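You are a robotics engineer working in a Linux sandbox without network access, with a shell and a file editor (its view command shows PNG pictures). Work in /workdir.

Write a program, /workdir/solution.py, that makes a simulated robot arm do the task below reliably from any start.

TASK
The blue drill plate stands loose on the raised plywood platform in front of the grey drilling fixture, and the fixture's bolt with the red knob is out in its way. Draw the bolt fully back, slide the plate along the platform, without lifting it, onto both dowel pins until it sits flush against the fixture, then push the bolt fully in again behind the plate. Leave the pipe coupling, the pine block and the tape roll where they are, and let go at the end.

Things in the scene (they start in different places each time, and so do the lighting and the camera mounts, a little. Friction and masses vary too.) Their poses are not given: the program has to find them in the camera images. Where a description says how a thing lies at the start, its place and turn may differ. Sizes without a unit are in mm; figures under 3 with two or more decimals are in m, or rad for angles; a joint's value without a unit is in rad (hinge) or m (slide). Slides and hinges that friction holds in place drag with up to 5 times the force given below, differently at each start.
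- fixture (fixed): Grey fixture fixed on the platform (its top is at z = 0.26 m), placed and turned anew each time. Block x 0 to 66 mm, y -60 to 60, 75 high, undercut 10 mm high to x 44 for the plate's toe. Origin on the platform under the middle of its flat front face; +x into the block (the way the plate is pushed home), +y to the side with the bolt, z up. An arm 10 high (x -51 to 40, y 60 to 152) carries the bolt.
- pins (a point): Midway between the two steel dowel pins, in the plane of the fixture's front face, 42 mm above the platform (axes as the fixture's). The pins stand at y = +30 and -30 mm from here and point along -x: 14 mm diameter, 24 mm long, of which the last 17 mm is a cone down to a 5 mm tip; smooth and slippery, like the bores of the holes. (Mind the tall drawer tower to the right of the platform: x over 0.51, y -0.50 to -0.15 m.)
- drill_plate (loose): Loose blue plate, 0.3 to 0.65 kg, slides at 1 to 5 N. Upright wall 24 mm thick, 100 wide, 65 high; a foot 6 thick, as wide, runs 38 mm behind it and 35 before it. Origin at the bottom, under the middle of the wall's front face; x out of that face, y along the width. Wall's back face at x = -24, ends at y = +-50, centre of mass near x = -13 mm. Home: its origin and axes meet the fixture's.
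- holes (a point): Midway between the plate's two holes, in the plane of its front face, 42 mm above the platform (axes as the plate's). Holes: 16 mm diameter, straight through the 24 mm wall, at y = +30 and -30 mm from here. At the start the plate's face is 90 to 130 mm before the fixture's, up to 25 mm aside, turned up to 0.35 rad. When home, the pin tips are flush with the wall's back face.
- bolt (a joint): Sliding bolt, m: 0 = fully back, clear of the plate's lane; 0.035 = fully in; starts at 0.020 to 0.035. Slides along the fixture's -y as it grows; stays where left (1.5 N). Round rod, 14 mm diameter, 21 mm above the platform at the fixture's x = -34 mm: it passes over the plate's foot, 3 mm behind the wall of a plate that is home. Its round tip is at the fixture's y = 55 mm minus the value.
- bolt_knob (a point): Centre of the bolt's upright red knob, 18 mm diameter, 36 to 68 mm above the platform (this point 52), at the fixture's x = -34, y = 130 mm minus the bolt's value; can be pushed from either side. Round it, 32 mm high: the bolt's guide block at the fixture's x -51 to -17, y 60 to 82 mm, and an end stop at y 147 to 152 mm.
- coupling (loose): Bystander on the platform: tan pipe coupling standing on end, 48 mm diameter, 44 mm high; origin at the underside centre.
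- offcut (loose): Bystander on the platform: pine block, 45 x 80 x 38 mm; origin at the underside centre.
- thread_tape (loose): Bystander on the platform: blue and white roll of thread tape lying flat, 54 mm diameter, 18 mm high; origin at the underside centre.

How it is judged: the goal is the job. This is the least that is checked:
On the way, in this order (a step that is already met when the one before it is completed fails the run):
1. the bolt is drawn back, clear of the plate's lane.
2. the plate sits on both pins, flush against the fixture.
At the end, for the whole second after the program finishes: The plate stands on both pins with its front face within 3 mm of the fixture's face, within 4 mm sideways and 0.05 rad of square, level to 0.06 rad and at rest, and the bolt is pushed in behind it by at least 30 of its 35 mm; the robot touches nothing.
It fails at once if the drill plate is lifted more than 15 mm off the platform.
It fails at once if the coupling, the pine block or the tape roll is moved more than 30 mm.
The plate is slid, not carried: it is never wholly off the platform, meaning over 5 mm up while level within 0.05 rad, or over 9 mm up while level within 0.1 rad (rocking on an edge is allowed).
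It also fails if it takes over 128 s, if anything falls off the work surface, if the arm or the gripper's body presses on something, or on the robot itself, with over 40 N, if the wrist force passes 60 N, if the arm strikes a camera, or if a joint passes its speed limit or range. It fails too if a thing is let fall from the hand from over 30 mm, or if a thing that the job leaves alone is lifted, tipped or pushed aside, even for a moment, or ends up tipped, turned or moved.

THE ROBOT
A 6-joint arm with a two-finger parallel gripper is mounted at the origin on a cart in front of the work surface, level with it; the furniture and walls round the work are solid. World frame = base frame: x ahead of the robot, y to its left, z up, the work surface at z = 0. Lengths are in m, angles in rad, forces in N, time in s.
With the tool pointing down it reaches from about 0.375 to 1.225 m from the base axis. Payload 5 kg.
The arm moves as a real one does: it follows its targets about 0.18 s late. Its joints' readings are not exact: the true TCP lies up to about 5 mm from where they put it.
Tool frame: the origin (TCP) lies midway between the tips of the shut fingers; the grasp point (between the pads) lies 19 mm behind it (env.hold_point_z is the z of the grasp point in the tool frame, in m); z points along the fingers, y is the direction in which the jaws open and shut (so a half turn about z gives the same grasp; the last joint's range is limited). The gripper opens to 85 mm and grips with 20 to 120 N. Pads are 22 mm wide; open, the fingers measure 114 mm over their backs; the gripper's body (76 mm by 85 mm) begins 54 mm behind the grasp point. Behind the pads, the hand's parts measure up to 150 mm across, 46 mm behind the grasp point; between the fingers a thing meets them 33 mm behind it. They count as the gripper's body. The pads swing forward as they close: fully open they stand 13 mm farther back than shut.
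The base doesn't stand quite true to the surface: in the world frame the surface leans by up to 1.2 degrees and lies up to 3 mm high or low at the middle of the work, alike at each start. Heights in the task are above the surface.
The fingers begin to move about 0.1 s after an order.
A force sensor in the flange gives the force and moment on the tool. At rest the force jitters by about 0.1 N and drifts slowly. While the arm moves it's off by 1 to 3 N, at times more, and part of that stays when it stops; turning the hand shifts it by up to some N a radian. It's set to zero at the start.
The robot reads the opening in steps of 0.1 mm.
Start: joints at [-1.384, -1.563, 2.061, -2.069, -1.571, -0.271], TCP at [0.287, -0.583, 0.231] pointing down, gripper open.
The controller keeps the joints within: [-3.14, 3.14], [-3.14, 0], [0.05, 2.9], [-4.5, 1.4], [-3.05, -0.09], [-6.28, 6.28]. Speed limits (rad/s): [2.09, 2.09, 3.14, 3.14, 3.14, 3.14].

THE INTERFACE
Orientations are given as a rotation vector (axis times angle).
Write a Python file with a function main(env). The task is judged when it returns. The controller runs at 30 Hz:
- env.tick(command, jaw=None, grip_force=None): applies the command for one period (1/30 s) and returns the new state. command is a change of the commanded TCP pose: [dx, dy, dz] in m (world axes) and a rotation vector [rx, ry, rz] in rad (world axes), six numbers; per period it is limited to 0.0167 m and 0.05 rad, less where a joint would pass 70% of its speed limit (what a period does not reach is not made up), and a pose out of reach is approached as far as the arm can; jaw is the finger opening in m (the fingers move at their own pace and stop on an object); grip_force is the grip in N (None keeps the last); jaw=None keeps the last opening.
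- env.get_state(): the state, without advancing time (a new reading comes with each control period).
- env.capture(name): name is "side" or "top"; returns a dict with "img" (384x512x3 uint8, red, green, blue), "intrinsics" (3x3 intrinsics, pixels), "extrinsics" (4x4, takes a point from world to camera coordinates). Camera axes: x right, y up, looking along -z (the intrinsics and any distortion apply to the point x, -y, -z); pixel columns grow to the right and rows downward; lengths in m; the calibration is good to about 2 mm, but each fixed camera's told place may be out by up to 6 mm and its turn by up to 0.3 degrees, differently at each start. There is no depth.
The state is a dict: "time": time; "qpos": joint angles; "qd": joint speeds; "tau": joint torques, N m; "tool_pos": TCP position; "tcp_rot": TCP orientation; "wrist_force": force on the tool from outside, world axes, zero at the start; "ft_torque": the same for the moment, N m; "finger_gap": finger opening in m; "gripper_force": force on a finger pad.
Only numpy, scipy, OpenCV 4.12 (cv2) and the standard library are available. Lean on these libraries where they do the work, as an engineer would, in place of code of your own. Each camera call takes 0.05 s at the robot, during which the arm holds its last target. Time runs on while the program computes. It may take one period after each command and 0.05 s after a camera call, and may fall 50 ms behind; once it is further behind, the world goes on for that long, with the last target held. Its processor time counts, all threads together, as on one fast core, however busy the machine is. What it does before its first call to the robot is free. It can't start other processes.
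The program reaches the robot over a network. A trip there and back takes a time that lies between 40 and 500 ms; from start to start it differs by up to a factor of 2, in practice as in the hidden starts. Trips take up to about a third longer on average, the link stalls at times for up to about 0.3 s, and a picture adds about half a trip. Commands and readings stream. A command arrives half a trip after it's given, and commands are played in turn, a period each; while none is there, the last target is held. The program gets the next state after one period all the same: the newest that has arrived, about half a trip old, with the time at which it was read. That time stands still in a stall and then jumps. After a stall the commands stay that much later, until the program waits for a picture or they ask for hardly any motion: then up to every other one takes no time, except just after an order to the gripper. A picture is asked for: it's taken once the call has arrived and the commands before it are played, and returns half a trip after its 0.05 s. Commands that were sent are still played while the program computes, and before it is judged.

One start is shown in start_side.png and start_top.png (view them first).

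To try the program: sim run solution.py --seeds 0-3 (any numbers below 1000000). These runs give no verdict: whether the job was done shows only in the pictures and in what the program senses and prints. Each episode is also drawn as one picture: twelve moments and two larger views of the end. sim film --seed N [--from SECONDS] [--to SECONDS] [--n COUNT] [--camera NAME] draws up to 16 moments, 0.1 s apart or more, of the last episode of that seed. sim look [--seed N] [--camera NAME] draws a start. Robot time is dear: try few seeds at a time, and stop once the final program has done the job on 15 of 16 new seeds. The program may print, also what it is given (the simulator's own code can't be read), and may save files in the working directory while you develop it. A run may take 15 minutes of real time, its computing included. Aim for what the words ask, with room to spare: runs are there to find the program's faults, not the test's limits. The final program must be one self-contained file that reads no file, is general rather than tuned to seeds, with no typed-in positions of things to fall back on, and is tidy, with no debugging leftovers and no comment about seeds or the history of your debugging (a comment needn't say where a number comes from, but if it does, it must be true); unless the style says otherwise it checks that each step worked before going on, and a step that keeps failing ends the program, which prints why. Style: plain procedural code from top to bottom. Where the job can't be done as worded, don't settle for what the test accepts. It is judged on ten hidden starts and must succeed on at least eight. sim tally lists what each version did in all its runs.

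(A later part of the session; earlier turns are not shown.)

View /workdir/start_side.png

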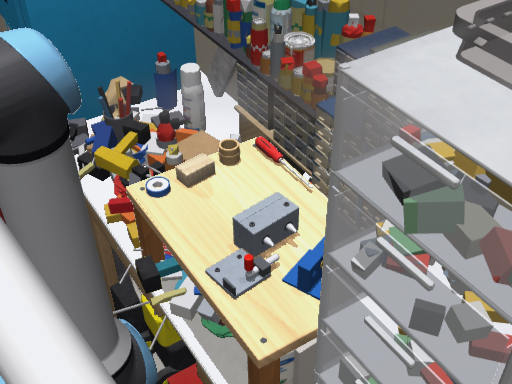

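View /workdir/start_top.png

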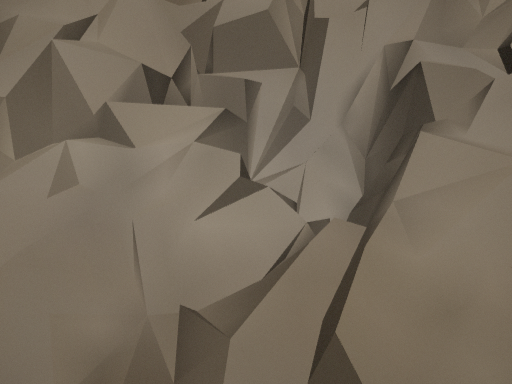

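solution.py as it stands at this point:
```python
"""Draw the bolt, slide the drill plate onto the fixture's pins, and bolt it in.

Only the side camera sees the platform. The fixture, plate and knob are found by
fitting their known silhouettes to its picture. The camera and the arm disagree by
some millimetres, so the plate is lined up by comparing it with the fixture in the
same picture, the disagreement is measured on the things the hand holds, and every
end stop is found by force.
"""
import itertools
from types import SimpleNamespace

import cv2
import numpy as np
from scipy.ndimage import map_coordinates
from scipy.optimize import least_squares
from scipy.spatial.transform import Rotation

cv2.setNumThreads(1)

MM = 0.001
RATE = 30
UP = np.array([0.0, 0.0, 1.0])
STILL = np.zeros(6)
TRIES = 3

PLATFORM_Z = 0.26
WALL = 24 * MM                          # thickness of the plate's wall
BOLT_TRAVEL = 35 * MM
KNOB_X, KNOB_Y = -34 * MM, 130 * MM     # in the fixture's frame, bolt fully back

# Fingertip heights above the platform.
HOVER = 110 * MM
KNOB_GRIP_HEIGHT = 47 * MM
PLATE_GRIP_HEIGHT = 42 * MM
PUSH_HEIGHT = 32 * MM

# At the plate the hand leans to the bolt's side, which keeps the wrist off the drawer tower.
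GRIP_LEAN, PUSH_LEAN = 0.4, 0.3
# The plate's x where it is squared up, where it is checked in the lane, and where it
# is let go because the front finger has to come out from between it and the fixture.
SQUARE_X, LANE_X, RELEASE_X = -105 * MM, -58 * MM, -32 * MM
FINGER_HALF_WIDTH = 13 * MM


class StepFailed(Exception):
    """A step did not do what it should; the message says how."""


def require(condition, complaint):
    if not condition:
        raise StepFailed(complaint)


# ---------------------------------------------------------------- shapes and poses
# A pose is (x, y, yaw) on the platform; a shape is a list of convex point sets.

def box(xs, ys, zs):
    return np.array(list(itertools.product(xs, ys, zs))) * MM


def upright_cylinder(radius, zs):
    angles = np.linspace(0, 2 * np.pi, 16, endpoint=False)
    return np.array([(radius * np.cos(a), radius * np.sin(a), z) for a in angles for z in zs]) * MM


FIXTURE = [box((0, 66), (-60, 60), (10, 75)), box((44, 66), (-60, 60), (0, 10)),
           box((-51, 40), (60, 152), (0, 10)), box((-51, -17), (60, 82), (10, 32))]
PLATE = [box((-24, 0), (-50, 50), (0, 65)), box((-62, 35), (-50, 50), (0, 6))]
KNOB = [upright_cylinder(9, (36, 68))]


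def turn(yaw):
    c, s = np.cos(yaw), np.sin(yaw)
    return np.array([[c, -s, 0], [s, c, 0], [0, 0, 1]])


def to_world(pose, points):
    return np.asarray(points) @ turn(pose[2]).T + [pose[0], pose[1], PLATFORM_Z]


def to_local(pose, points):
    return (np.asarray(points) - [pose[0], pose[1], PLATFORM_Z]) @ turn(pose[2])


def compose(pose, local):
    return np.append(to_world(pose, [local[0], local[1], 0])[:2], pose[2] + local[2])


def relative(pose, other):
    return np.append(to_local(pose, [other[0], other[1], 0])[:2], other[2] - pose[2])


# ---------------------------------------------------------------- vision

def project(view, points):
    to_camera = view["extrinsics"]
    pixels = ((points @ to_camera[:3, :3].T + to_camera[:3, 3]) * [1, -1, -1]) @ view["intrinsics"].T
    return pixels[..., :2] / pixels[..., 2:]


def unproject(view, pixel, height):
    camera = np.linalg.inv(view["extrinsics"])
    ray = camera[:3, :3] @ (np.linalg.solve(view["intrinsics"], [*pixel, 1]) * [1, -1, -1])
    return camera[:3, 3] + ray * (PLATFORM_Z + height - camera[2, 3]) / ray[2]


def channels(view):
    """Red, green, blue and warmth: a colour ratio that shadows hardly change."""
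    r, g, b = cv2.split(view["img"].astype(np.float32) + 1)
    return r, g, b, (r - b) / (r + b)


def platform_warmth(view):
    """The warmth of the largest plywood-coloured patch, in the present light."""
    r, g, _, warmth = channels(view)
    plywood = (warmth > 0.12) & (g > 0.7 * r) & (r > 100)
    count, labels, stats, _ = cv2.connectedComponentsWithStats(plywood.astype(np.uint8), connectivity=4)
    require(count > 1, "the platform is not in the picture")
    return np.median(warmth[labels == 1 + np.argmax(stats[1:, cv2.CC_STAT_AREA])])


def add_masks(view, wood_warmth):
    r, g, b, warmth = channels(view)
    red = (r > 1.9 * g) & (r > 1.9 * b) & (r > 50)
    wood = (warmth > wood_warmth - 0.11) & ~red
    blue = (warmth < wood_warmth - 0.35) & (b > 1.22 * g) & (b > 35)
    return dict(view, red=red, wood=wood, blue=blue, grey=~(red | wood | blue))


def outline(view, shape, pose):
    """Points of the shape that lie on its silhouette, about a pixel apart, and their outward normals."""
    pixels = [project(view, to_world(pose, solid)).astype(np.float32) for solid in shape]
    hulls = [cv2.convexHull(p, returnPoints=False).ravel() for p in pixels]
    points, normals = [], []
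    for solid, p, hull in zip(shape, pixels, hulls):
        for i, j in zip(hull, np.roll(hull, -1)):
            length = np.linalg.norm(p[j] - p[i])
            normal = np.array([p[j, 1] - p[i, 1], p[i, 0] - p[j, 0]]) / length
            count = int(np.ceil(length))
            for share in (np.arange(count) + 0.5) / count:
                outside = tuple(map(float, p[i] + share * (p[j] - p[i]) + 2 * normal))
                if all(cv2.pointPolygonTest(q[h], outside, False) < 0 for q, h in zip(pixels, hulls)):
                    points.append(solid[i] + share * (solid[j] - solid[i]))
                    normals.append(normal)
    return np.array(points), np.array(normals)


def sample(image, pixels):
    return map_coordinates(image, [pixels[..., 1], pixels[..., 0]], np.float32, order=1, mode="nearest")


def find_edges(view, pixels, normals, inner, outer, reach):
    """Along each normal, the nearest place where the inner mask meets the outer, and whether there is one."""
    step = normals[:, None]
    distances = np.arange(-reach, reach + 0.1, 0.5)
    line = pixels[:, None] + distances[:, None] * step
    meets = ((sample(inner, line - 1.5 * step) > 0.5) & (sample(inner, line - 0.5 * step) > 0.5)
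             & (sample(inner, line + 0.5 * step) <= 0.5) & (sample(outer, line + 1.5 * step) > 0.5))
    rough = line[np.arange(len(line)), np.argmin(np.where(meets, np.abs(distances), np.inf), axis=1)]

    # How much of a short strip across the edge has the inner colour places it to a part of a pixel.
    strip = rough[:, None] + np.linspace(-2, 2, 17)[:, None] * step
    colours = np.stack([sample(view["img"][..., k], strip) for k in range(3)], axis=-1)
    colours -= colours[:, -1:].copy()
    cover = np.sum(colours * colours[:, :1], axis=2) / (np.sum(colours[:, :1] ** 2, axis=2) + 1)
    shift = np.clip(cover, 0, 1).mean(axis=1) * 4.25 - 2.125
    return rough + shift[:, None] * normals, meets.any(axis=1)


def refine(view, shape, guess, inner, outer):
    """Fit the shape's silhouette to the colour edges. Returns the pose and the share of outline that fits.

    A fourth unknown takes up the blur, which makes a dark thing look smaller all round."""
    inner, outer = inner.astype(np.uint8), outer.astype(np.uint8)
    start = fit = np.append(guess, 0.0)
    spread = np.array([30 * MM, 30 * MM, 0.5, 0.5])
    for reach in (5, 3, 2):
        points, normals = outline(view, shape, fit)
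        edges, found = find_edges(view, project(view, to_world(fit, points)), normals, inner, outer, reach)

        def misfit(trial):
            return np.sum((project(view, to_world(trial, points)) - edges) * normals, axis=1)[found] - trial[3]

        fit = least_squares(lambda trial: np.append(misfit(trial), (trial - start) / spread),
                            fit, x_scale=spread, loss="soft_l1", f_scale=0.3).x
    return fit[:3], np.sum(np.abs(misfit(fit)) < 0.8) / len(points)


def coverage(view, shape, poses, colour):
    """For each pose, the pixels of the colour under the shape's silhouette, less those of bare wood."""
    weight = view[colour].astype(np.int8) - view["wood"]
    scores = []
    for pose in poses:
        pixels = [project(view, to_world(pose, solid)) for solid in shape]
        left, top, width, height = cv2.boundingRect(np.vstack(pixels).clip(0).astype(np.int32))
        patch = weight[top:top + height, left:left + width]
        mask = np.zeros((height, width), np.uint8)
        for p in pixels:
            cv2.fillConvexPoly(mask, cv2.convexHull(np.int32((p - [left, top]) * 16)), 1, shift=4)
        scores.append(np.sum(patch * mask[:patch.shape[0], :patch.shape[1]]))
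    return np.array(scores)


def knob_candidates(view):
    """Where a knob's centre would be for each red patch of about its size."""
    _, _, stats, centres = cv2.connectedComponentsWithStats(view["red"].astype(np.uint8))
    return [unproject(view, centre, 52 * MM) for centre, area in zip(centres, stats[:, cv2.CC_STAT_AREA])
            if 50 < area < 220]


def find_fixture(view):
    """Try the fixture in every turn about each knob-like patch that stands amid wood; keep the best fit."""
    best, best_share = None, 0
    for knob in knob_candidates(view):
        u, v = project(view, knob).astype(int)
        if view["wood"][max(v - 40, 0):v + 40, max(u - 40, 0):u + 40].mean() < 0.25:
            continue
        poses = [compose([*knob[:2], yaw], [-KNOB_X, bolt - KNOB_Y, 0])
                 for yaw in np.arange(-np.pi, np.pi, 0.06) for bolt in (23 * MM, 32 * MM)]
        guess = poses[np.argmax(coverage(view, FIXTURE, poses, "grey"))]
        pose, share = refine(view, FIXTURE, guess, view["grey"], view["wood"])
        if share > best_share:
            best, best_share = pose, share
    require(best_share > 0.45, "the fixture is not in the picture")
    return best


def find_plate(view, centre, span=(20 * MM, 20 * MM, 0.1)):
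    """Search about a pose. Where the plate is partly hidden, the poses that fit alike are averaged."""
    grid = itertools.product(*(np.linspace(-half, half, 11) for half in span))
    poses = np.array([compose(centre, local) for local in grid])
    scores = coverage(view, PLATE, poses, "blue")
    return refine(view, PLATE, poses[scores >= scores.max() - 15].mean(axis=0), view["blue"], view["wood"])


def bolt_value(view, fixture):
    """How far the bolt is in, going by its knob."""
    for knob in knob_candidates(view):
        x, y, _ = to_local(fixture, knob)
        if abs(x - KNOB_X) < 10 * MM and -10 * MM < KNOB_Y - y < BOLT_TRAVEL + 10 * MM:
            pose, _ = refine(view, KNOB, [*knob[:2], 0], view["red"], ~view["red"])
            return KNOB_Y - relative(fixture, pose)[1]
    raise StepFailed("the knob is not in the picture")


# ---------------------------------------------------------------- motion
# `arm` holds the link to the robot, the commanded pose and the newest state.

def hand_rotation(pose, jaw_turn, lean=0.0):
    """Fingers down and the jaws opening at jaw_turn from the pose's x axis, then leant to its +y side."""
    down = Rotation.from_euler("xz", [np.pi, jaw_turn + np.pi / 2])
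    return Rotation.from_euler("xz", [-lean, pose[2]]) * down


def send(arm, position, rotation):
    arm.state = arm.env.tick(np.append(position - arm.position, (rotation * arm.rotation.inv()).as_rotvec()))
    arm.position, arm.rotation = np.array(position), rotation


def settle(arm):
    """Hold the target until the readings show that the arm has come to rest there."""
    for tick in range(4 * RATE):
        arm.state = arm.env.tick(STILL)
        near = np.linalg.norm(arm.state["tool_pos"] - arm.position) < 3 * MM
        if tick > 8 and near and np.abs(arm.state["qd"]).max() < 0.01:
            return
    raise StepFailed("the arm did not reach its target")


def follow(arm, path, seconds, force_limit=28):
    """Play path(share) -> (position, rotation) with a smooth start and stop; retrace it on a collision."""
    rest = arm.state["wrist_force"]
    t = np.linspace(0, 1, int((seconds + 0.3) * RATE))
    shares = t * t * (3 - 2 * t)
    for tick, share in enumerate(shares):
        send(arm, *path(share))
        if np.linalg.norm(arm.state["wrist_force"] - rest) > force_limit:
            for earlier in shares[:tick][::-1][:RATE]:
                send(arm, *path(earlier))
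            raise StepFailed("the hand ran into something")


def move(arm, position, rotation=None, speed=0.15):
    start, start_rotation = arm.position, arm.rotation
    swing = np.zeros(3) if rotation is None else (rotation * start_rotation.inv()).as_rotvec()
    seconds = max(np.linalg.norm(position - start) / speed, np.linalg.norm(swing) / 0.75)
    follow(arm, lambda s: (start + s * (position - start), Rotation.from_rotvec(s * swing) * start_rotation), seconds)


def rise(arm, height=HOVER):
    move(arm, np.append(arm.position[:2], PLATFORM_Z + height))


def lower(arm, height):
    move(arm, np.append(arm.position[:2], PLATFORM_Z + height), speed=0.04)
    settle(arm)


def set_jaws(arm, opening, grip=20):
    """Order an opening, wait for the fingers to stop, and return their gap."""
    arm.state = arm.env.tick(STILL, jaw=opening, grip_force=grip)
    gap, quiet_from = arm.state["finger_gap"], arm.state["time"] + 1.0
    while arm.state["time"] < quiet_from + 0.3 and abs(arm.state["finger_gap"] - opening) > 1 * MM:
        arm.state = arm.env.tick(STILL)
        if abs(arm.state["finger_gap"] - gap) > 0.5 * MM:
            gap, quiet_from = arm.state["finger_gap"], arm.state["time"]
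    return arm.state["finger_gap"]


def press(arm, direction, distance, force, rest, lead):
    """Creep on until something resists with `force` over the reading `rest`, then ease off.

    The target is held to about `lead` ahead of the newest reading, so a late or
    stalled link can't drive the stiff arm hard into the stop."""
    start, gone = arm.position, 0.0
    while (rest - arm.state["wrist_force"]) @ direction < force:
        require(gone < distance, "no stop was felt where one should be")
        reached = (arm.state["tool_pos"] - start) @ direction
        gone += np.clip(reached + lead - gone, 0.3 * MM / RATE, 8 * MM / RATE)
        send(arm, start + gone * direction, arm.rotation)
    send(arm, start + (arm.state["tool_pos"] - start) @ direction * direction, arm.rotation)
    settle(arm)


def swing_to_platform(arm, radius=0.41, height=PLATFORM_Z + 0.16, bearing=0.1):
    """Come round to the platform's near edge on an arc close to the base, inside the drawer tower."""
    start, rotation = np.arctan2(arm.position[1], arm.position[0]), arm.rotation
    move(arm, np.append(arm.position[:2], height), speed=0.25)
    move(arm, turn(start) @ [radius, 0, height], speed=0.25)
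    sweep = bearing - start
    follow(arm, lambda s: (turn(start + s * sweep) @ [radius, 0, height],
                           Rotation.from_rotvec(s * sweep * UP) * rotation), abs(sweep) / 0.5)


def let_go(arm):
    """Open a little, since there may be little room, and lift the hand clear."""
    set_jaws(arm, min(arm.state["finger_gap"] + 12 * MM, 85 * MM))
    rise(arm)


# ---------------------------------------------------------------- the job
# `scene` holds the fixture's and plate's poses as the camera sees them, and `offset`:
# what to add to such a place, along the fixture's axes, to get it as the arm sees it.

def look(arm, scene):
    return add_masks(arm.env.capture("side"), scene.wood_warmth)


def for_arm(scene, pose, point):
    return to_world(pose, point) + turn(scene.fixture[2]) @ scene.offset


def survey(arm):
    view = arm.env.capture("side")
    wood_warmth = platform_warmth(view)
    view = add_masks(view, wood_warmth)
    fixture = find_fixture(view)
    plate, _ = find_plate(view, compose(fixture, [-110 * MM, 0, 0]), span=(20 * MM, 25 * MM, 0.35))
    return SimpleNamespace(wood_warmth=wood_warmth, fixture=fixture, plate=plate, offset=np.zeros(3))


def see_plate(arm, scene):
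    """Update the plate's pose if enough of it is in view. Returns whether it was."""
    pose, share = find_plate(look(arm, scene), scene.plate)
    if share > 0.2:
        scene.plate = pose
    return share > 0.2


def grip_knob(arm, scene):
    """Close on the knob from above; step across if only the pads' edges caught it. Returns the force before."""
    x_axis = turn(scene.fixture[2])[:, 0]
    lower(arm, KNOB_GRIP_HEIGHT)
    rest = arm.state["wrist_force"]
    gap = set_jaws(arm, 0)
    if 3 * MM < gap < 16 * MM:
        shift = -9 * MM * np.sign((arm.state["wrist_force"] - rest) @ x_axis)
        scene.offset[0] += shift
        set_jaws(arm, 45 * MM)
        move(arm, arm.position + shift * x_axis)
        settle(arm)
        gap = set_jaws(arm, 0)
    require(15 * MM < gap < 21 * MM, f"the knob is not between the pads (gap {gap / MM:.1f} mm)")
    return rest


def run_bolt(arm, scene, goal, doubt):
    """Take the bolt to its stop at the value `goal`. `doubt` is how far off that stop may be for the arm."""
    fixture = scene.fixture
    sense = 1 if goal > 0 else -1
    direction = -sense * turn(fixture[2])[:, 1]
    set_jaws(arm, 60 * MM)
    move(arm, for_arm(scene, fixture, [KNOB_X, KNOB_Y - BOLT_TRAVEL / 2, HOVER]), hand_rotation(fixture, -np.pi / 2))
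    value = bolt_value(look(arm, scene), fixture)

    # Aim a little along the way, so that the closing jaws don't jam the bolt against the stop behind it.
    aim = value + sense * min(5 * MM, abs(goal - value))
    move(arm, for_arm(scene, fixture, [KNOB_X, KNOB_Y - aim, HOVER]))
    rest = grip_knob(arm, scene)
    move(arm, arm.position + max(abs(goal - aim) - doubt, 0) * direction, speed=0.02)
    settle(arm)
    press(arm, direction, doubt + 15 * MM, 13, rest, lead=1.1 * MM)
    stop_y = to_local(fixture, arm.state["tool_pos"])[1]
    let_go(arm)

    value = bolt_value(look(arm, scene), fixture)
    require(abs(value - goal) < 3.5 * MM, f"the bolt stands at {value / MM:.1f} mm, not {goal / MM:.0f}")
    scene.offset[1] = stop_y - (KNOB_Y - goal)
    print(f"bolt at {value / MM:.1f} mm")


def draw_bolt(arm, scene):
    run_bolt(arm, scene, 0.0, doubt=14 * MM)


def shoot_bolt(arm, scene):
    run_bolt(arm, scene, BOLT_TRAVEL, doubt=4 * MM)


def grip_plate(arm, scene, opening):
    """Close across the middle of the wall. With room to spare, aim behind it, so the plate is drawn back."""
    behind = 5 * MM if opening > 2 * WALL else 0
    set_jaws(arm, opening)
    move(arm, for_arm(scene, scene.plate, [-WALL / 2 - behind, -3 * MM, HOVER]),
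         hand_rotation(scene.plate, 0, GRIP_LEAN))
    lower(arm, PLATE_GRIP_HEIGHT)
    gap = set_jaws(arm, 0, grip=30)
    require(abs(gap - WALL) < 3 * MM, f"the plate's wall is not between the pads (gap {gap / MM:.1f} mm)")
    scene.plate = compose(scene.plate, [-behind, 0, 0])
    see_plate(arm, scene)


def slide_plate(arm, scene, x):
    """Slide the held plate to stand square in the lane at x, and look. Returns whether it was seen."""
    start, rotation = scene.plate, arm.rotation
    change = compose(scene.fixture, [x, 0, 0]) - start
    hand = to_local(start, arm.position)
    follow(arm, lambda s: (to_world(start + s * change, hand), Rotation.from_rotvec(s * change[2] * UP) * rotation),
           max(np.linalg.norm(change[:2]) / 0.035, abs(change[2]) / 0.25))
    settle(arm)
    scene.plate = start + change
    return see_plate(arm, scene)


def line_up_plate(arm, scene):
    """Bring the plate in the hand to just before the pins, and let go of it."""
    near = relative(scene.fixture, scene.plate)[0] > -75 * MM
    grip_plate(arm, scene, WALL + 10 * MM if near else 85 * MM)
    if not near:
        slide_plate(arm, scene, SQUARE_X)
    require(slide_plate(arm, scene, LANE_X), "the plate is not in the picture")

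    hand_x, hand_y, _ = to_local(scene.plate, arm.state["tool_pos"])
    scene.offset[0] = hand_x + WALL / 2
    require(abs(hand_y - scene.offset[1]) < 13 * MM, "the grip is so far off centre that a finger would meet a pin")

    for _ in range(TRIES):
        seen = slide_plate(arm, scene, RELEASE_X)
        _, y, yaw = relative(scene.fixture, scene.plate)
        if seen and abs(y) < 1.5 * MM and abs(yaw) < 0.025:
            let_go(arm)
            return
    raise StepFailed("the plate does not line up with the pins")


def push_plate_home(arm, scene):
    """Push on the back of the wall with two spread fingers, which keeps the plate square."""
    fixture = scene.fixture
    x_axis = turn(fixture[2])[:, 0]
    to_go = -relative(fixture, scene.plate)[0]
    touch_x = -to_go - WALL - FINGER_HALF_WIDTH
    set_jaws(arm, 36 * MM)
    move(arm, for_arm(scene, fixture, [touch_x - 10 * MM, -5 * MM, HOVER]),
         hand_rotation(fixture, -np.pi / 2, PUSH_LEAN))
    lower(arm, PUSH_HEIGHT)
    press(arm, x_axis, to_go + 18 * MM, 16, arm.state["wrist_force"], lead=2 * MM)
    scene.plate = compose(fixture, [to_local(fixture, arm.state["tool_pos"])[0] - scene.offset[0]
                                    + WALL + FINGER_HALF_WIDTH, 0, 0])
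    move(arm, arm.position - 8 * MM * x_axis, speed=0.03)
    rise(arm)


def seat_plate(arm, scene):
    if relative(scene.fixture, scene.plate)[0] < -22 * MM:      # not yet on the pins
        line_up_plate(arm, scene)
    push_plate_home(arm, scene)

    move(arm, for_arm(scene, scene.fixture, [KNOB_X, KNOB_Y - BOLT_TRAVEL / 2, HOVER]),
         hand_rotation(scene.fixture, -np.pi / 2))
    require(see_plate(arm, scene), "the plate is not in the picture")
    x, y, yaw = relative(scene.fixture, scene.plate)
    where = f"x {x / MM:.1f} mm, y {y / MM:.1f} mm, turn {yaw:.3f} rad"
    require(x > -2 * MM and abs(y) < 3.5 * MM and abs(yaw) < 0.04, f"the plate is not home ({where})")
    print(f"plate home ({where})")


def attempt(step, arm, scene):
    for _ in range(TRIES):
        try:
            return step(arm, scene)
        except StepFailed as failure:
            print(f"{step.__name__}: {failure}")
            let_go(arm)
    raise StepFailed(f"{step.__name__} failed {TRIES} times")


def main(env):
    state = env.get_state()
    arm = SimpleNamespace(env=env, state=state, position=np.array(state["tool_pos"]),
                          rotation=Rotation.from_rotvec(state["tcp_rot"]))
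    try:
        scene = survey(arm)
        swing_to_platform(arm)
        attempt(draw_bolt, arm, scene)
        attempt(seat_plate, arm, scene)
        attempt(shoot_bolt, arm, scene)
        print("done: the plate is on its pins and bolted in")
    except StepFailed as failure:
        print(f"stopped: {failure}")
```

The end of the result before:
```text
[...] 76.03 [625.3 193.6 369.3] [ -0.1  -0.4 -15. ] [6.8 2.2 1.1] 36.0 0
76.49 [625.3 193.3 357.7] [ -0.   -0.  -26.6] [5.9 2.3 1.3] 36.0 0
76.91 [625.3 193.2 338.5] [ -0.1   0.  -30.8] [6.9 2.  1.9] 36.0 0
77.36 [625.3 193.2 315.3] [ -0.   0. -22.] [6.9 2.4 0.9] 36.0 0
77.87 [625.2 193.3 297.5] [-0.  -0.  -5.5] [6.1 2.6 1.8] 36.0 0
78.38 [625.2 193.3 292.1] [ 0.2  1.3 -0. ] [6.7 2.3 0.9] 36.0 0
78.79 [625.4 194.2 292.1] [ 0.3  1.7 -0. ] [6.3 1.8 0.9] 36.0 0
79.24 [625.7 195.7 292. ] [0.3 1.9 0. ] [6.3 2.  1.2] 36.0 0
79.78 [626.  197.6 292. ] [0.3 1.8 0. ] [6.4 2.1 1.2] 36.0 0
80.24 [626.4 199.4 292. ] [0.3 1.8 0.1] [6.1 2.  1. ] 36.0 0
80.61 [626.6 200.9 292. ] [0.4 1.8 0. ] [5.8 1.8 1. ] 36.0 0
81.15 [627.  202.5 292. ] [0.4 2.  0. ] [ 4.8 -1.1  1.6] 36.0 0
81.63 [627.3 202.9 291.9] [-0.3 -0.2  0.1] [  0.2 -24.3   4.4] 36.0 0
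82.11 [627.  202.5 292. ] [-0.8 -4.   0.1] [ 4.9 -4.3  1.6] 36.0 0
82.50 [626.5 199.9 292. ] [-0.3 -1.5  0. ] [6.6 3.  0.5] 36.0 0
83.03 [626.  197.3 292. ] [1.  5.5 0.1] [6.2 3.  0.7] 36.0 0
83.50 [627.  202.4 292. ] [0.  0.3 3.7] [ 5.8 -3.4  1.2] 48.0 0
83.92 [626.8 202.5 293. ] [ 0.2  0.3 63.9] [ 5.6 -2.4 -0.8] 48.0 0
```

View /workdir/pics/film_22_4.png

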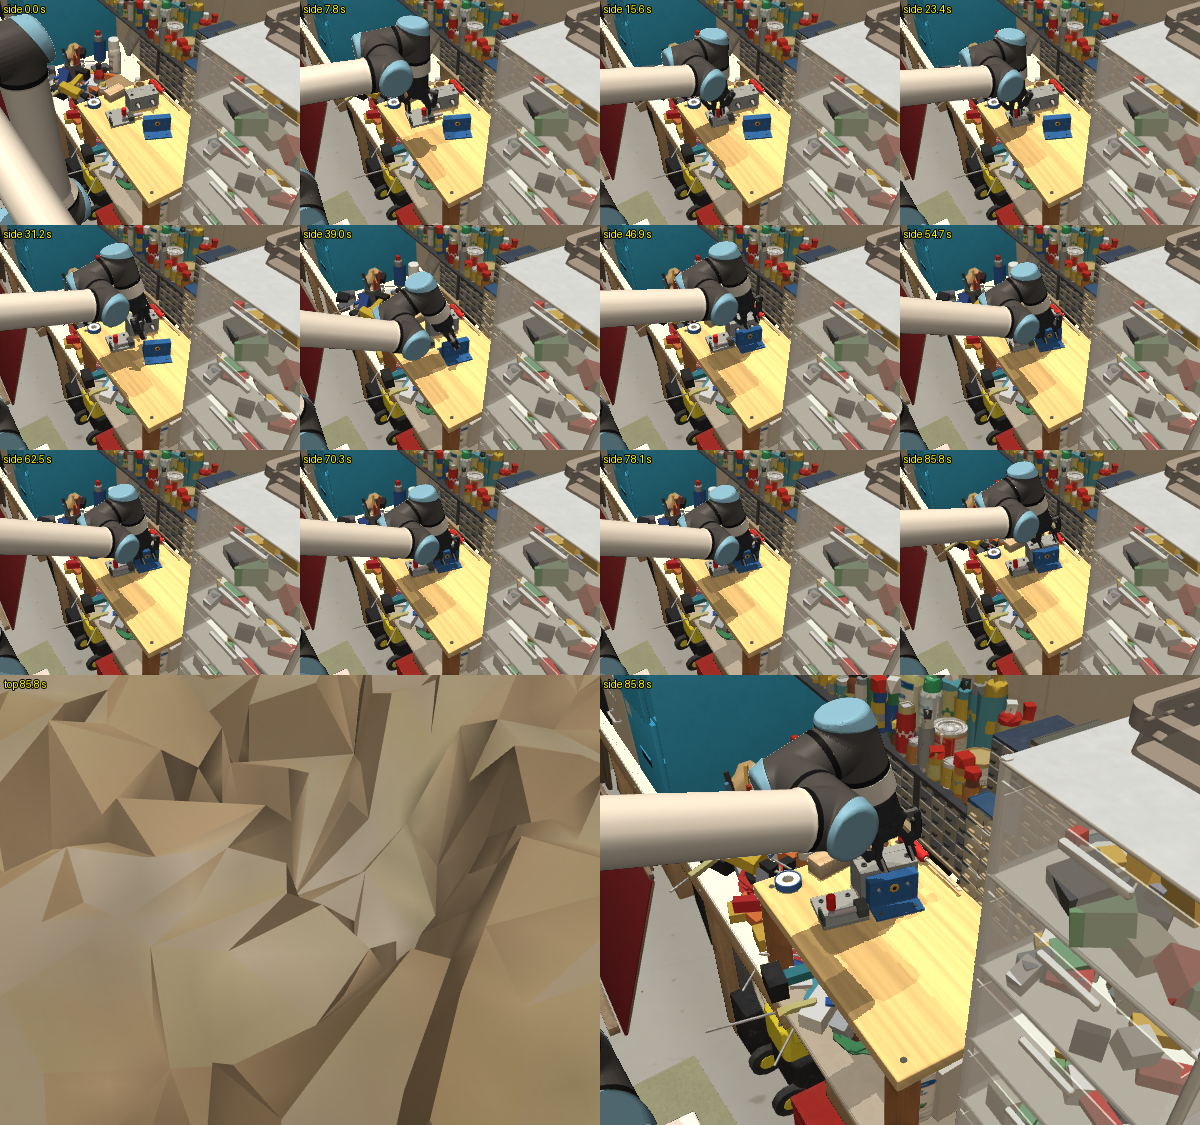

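```bash
cd /workdir; cat > tv3.py <<'E'
import pickle,sys
from solution import *
np.set_printoptions(precision=2,suppress=True,linewidth=170)
ims=[]
for f in ['16706427','17160735','17203936','17178181']:
    log,pics=pickle.load(open(f'data/r_{f}.pkl','rb'));w=platform_warmth(pics[0]);F=find_fixture(add_masks(pics[0],w))
    for v in pics[-2:]:
        v=add_masks(v,w); m=np.zeros(v['wood'].shape,np.uint8)
        cv2.fillConvexPoly(m,cv2.convexHull(np.int32(np.round(project(v,to_world(F,FIXTURE[0]))))),1)
        out=[]
        for o in (v['wood'],v['wood']|((m>0)&v['grey']),~v['blue']):
            P,q=refine(v,PLATE,F,v['blue'],o); out.append(np.r_[relative(F,P)*1e3,q])
        print(f,*out)
    im=v['img'].copy(); im[v['blue']]//=2
    c=project(v,to_world(F,[-20e-3,0,.03])).astype(int)-45
    im=cv2.resize(v['img'][c[1]:c[1]+90,c[0]:c[0]+90],None,fx=9,fy=9,interpolation=0)
    for sh in (PLATE,FIXTURE):
      for q in project(v,to_world(F,outline(v,sh,F)[0])): cv2.circle(im,tuple(np.int32((q-c)*9+4.5)),1,(255,0,255) if sh is PLATE else (0,255,0),-1)
    ims.append(im)
cv2.imwrite('pics/m.png',np.vstack([np.hstack(ims[:2]),np.hstack(ims[2:])])[:,:,::-1])
E
python3 tv3.py
```

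View /workdir/pics/m.png

```text
16706427 [ 0.22 -1.14 -0.86  0.47] [ 0.69 -1.06  0.67  0.71] [ 0.71 -1.17  0.65  0.71]
16706427 [ 0.23 -1.13 -0.78  0.47] [ 0.68 -1.07  0.87  0.71] [ 0.7  -1.16  1.22  0.72]
17160735 [-0.13 -1.36 -5.47  0.23] [-0.29 -1.11 -3.03  0.5 ] [-0.05 -1.01  1.95  0.64]
17160735 [-0.13 -1.36 -5.65  0.23] [-0.26 -1.06 -4.02  0.5 ] [-0.1  -0.62  2.26  0.64]
17203936 [-1.87 -1.17 -3.18  0.49] [-2.17 -1.12 -2.36  0.76] [-2.15 -1.13 -1.63  0.84]
17203936 [-1.83 -1.05 -2.5   0.48] [-2.19 -1.08 -2.48  0.76] [-2.21 -0.92 -0.88  0.79]
17178181 [ -0.5   -0.69 -11.33   0.48] [ -0.42  -0.8  -11.96   0.76] [ -0.27  -1.46 -17.98   0.78]
17178181 [ -0.53  -0.71 -11.13   0.48] [ -0.38  -0.8  -12.42   0.75] [ -0.32  -1.09 -15.73   0.77]
```

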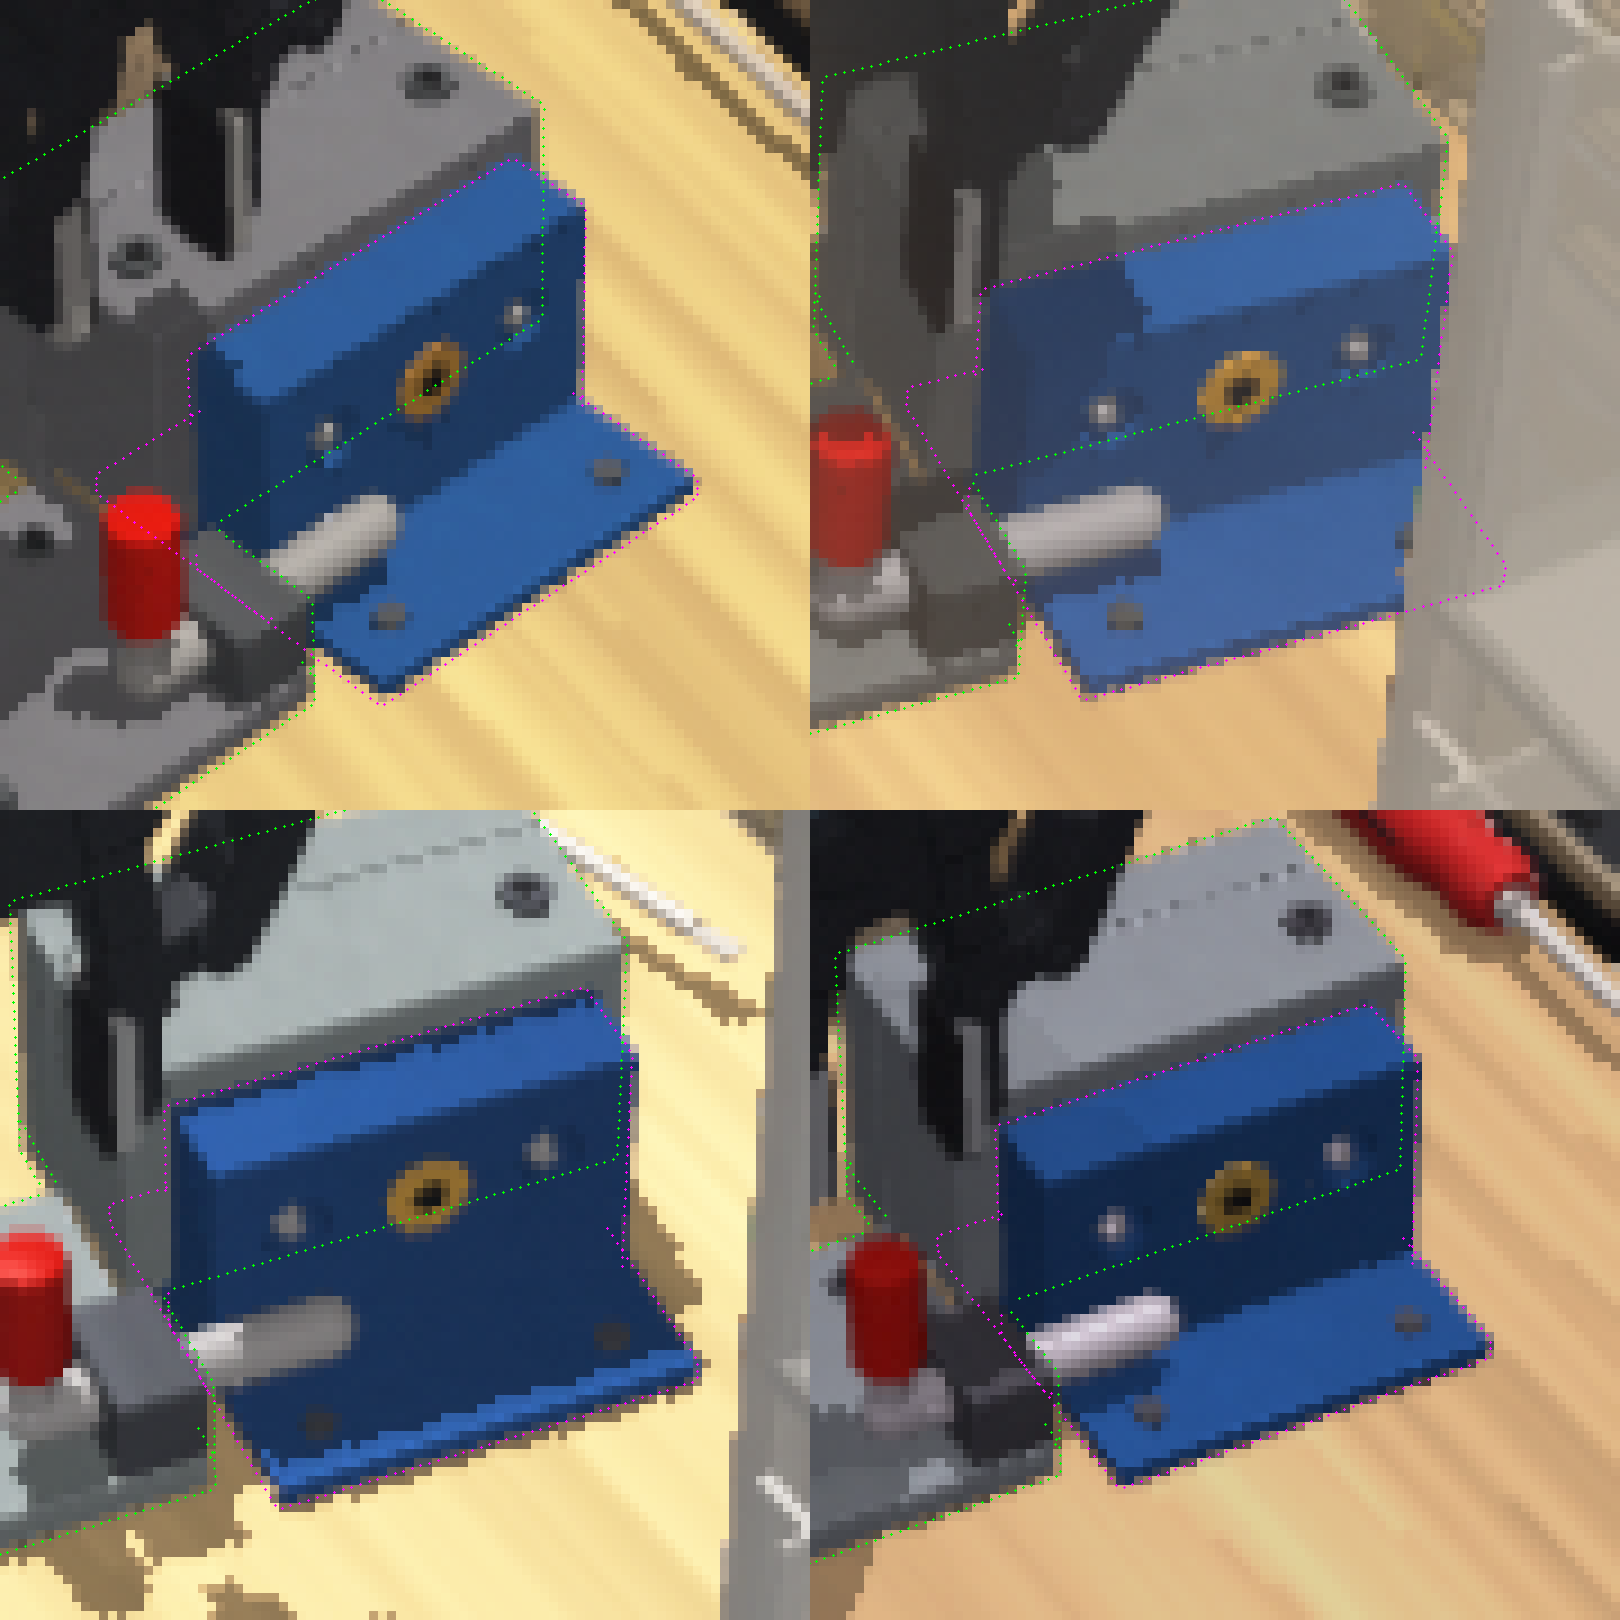

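```bash
cd /workdir; cat > tv4.py <<'E'
import pickle,sys,solution
from solution import *
np.set_printoptions(precision=2,suppress=True,linewidth=170)
for gam in (1,1.5,2.2):
  for f in ['16706427','17160735','17203936','17178181']:
    log,pics=pickle.load(open(f'data/r_{f}.pkl','rb'));w=platform_warmth(pics[0])
    def prep(v):
        v=add_masks(v,w); v['img']=255*(v['img']/255.)**gam; return v
    F=find_fixture(prep(pics[0])); v=prep(pics[-1])
    P,q=find_plate(v,F); print(gam,f,relative(F,P)*1e3,round(q,2),bolt_value(v,F)*1e3,bolt_value(prep(pics[-2]),F)*1e3)
E
python3 tv4.py; time (for s in $(seq 100 159); do sim look --seed $s --camera side; done > looks.txt); head -3 looks.txt
```

```text
1 16706427 [ 0.23 -1.13 -0.77] 0.47 36.42243925460292 1.5017507979845635
1 17160735 [-0.11 -1.36 -5.32] 0.23 35.90083764154212 0.9320440309244782
1 17203936 [-1.81 -1.05 -2.37] 0.48 34.96081051413646 0.03254827164331231
1 17178181 [ -0.53  -0.71 -11.1 ] 0.48 34.647774620969365 -0.1103005449808736
1.5 16706427 [ 0.41 -1.22 -0.32] 0.47 36.368548424445216 1.463119956571557
1.5 17160735 [-0.17 -1.38 -6.17] 0.23 35.81407653762589 0.933689114569064
1.5 17203936 [-1.76 -1.15 -2.85] 0.48 34.982744999674715 0.0907426279143364
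1.5 17178181 [ -0.4   -0.84 -11.43] 0.48 34.46587974150099 -0.09121060300565365
2.2 16706427 [ 0.63 -1.35  1.01] 0.47 36.38752229947001 1.5198847994191966
2.2 17160735 [-0.23 -1.37 -6.53] 0.23 35.77238031918867 0.9551267355298598
2.2 17203936 [-1.73 -1.21 -3.15] 0.48 34.9826785033902 0.12214539464425189
2.2 17178181 [ -0.21  -1.02 -11.74] 0.48 34.38324828654144 0.043432137029009166
picture: /workdir/pics/look_3.png
picture: /workdir/pics/look_4.png
picture: /workdir/pics/look_5.png

real	7m29.635s
user	0m2.269s
sys	0m2.299s
```

```bash
cd /workdir; python3 - <<'E'
s=open('solution.py').read()
def rep(a,b):
    global s
    assert s.count(a)==1,a
    s=s.replace(a,b)
rep('''def find_plate(view, centre, span=(20 * MM, 20 * MM, 0.1)):''','''def find_plate(view, fixture, centre, span=(20 * MM, 20 * MM, 0.1)):''')
rep('''    return refine(view, PLATE, poses[scores >= scores.max() - 15].mean(axis=0), view["blue"], view["wood"])
''','''    guess = poses[scores >= scores.max() - 15].mean(axis=0)

    # Only edges against the wood or the fixture's block count: other grey things hide the plate.
    backdrop = view["wood"].astype(np.uint8)
    cv2.fillConvexPoly(backdrop, cv2.convexHull(np.int32(project(view, to_world(fixture, FIXTURE[0])).round())), 1)
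    return refine(view, PLATE, guess, view["blue"], (backdrop > 0) & ~view["blue"])
''')
rep("find_plate(view, compose(fixture","find_plate(view, fixture, compose(fixture")
rep("find_plate(look(arm, scene), scene.plate)","find_plate(look(arm, scene), scene.fixture, scene.plate)")
rep('''        if np.linalg.norm(arm.state["wrist_force"] - rest) > force_limit:
''','''        force = arm.state["wrist_force"]
        if np.linalg.norm(force - rest) > force_limit and np.linalg.norm(force) > np.linalg.norm(rest):
''')
rep('''def settle(arm):
    """Hold the target until the readings show that the arm has come to rest there."""''','''def settle(arm, at_least=0.3):
    """Hold the target until the readings show that the arm has come to rest there."""''')
rep("tick > 8 and","tick >= at_least * RATE and")
rep('''direction * direction, arm.rotation)
    settle(arm)''','''direction * direction, arm.rotation)
    settle(arm, at_least=0.9)''')
rep("x > -2 * MM and abs(y) < 3.5 * MM and abs(yaw) < 0.04","x > -3.5 * MM and abs(y) < 4 * MM and abs(yaw) < 0.05")
open('solution.py','w').write(s)
E
cat > tv5.py <<'E'
import pickle,sys
from solution import *
np.set_printoptions(precision=3,suppress=True,linewidth=170)
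for f in ['16706427','17160735','17203936','17178181']:
    log,pics=pickle.load(open(f'data/r_{f}.pkl','rb'));w=platform_warmth(pics[0]);F=find_fixture(add_masks(pics[0],w))
    for k,x in zip((4,5,6,-1),(-.105,-.058,-.032,0)):
        P,q=find_plate(add_masks(pics[k],w),F,compose(F,[x,0,0])); print(f,relative(F,P)*[1e3,1e3,1],round(q,2))
c=pickle.load(open('data/s9.pkl','rb'))['side']
ims=[]
for k,l in enumerate(open('looks.txt')):
    v=dict(c,img=cv2.imread(l.split()[-1])[:,:,::-1].copy()); w=platform_warmth(v); v=add_masks(v,w)
    try:
        F=find_fixture(v); q0=refine(v,FIXTURE,F,v['grey'],v['wood'])[1]
        P,q=find_plate(v,F,compose(F,[-.11,0,0]),(.02,.025,.35)); print(100+k,'%.2f'%w,F,'%.2f'%q0,relative(F,P)*[1e3,1e3,1],'%.2f'%q,'%.1f'%(1e3*bolt_value(v,F)),[int(a) for a in cv2.connectedComponentsWithStats(v['red'].astype(np.uint8))[2][cv2.connectedComponents(v['red'].astype(np.uint8))[1][tuple(project(v,to_world(F,[-.034,.103,.052])).astype(int)[::-1])],4:]])
        im=v['img'].copy()
        for sh,p in ((FIXTURE,F),(PLATE,P)):
            for u in project(v,to_world(p,outline(v,sh,p)[0])): im[int(u[1]+.5),int(u[0]+.5)]=(255,0,255)
    except StepFailed as e: print(100+k,e); im=v['img']
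    ims.append(im[140:340,170:360])
cv2.imwrite('pics/m.png',np.vstack([np.hstack(ims[r:r+10]) for r in range(0,60,10)])[:,:,::-1])
E
python3 tv5.py
```

View /workdir/pics/m.png

```text
16706427 [-100.04     0.973   -0.   ] 0.87
16706427 [-55.716  -0.653  -0.01 ] 0.81
16706427 [-32.871  -0.38   -0.005] 0.76
16706427 [ 0.677 -1.074  0.001] 0.71
17160735 [-104.494    1.027    0.026] 0.39
17160735 [-58.213  -0.265  -0.003] 0.44
17160735 [-31.872  -0.378   0.003] 0.46
17160735 [-0.263 -1.063 -0.004] 0.5
17203936 [-105.414   -1.881    0.007] 0.51
17203936 [-57.944  -0.912  -0.01 ] 0.63
17203936 [-31.792  -0.392   0.004] 0.76
17203936 [-2.19  -1.086 -0.003] 0.76
17178181 [-105.898   -0.272    0.003] 0.89
17178181 [-57.734  -0.921  -0.005] 0.86
17178181 [-32.073  -0.339   0.004] 0.81
17178181 [-0.38  -0.796 -0.012] 0.75
100 0.23 [0.596 0.092 1.428] 0.74 [-95.086   6.856   0.274] 0.88 27.3 [144]
101 0.27 [0.59  0.18  1.605] 0.84 [-122.686   22.507   -0.1  ] 0.97 33.7 [140]
102 0.25 [0.583 0.07  1.489] 0.89 [-100.989   -0.876    0.038] 0.57 35.3 [192990]
103 0.21 [0.616 0.145 1.793] 0.61 [-100.491  -16.471    0.103] 0.52 24.9 [139]
104 0.27 [0.612 0.136 1.468] 0.77 [-122.168   18.331   -0.086] 0.88 24.6 [140]
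105 0.22 [0.584 0.125 1.619] 0.95 [-114.286  -13.409    0.019] 0.59 28.2 [145]
106 0.28 [0.578 0.235 1.582] 0.64 [-97.851 -16.552  -0.228] 0.96 22.2 [136]
107 0.27 [0.603 0.092 1.745] 0.85 [-111.994  -20.513    0.334] 0.36 19.2 [141]
108 0.26 [0.618 0.091 1.534] 0.90 [-121.928  -18.81     0.296] 0.47 25.7 [141]
109 0.26 [0.599 0.15  1.484] 0.79 [-112.863  -14.91    -0.006] 0.86 26.9 [141]
110 0.28 [0.585 0.069 1.579] 0.92 [-121.304   19.487    0.149] 0.63 21.3 [153]
111 0.33 [0.571 0.195 1.647] 0.88 [-98.556 -18.812   0.323] 0.90 24.3 [136]
112 0.26 [0.613 0.17  1.351] 0.88 [-133.643   -0.071   -0.178] 0.94 23.9 [131]
113 0.23 [0.628 0.217 1.651] 0.79 [-108.959   26.215   -0.236] 0.94 20.5 [121]
114 0.25 [0.658 0.094 1.69 ] 0.84 [-104.667    8.802    0.   ] 0.48 31.9 [138]
115 0.26 [0.642 0.101 1.786] 0.57 [-133.779  -15.03    -0.082] 0.17 17.3 [132]
116 0.27 [0.625 0.138 1.76 ] 0.88 [-113.84     6.05     0.024] 0.54 23.7 [143]
117 0.30 [0.603 0.092 1.526] 0.95 [-110.35    -8.702   -0.08 ] 0.50 21.3 [138]
118 0.24 [0.62  0.161 1.48 ] 0.70 [-117.838  -22.094    0.281] 0.69 23.5 [142]
119 0.24 [0.617 0.149 1.414] 0.88 [-106.76   -21.761   -0.349] 0.87 27.3 [126]
120 0.25 [0.621 0.101 1.68 ] 0.92 [-104.036    3.703   -0.087] 0.53 35.0 [142]
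121 0.26 [0.588 0.218 1.631] 0.92 [-107.042   16.527   -0.09 ] 0.97 21.8 [129]
122 0.29 [0.631 0.112 1.538] 0.75 [-103.812    7.248   -0.333] 0.64 25.7 [146]
123 0.27 [0.588 0.177 1.456] 0.88 [-121.393   16.645   -0.157] 0.96 31.9 [135]
124 the fixture is not in the picture
125 0.26 [0.627 0.204 1.456] 0.82 [-127.05    16.174    0.253] 0.98 23.9 [122]
126 0.25 [0.555 0.244 1.809] 0.82 [-128.962  -18.896    0.299] 0.94 28.0 [141]
127 0.27 [0.591 0.236 1.781] 0.91 [-115.132    4.776    0.223] 0.90 23.3 [131]
128 0.25 [0.619 0.112 1.538] 0.94 [-129.411    7.072    0.226] 0.58 25.9 [133]
129 0.26 [0.58  0.035 1.749] 0.90 [-99.528  16.337  -0.111] 0.55 33.2 [141]
130 0.17 [0.591 0.098 1.51 ] 0.92 [-102.185   -2.562    0.005] 0.62 31.4 [146]
131 0.27 [0.642 0.258 1.486] 0.72 [-138.647   34.044    0.019] 0.97 22.4 [127]
132 0.30 [0.606 0.227 1.779] 0.70 [-99.465   6.079   0.302] 0.98 31.8 [126]
133 0.27 [0.588 0.152 1.614] 0.97 [-109.891  -11.766    0.25 ] 0.84 27.9 [143]
134 0.31 [0.608 0.189 1.743] 0.85 [-118.514   15.228    0.11 ] 0.98 22.5 [129]
135 0.31 [0.599 0.164 1.807] 0.90 [-119.215  -16.943   -0.003] 0.66 33.9 [143]
136 0.24 [0.656 0.157 1.49 ] 0.76 [-98.588   2.004  -0.208] 0.59 22.9 [127]
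137 the fixture is not in the picture
138 0.27 [0.607 0.114 1.796] 0.96 [-94.214   4.988  -0.234] 0.62 21.9 [142]
139 0.27 [0.597 0.089 1.407] 0.88 [-89.975 -19.544  -0.194] 0.62 33.8 [139]
140 0.25 [0.606 0.214 1.538] 0.82 [-104.692    5.93    -0.205] 0.95 21.0 [130]
141 0.30 [0.612 0.151 1.483] 0.77 [-112.206    8.443   -0.153] 0.93 24.9 [141]
142 0.24 [0.638 0.184 1.809] 0.63 [-104.433   23.885   -0.19 ] 0.88 22.0 [126]
143 0.28 [0.583 0.106 1.658] 0.92 [-102.895   19.979   -0.277] 0.89 27.0 [146]
144 0.22 [0.656 0.054 1.439] 0.81 [-122.998  -17.788    0.197] 0.24 24.4 [142]
145 0.27 [0.616 0.254 1.463] 0.78 [-100.158   10.457    0.178] 0.77 21.9 [102]
146 0.28 [0.587 0.145 1.556] 0.74 [-96.321 -15.163   0.146] 0.68 17.3 [148]
147 0.24 [0.566 0.114 1.637] 0.87 [-99.465  -9.716   0.13 ] 0.74 26.3 [123]
148 0.29 [0.639 0.181 1.708] 0.73 [-117.299   26.288   -0.212] 0.86 25.6 [132]
149 0.26 [0.563 0.108 1.688] 0.82 [-110.358  -12.699    0.335] 0.62 31.9 [130]
150 0.18 [0.597 0.132 1.569] 0.85 [-106.851   14.669   -0.289] 0.96 22.0 [138]
151 0.26 [0.626 0.246 1.709] 0.69 [-116.768    2.406    0.275] 0.89 22.7 [125]
152 0.25 [0.597 0.047 1.611] 0.95 [-111.294   16.013   -0.1  ] 0.48 23.9 [156]
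153 0.29 [0.631 0.206 1.738] 0.79 [-115.234   23.544    0.053] 0.98 33.8 [125]
154 0.28 [0.61  0.161 1.486] 0.81 [-98.14  -20.162   0.255] 0.94 30.5 [132]
155 0.25 [0.635 0.176 1.635] 0.79 [-124.916   13.956    0.251] 0.75 22.9 [127]
156 0.31 [0.616 0.147 1.356] 0.89 [-124.633   12.096    0.159] 0.97 22.9 [141]
157 0.23 [0.569 0.218 1.5  ] 0.87 [-117.134   22.6      0.147] 0.98 31.3 [130]
158 0.29 [0.595 0.034 1.433] 0.82 [-107.955    4.153    0.162] 0.59 32.9 [150]
159 0.29 [0.595 0.103 1.452] 0.87 [-89.401  -6.203   0.288] 0.57 23.9 [74]
```

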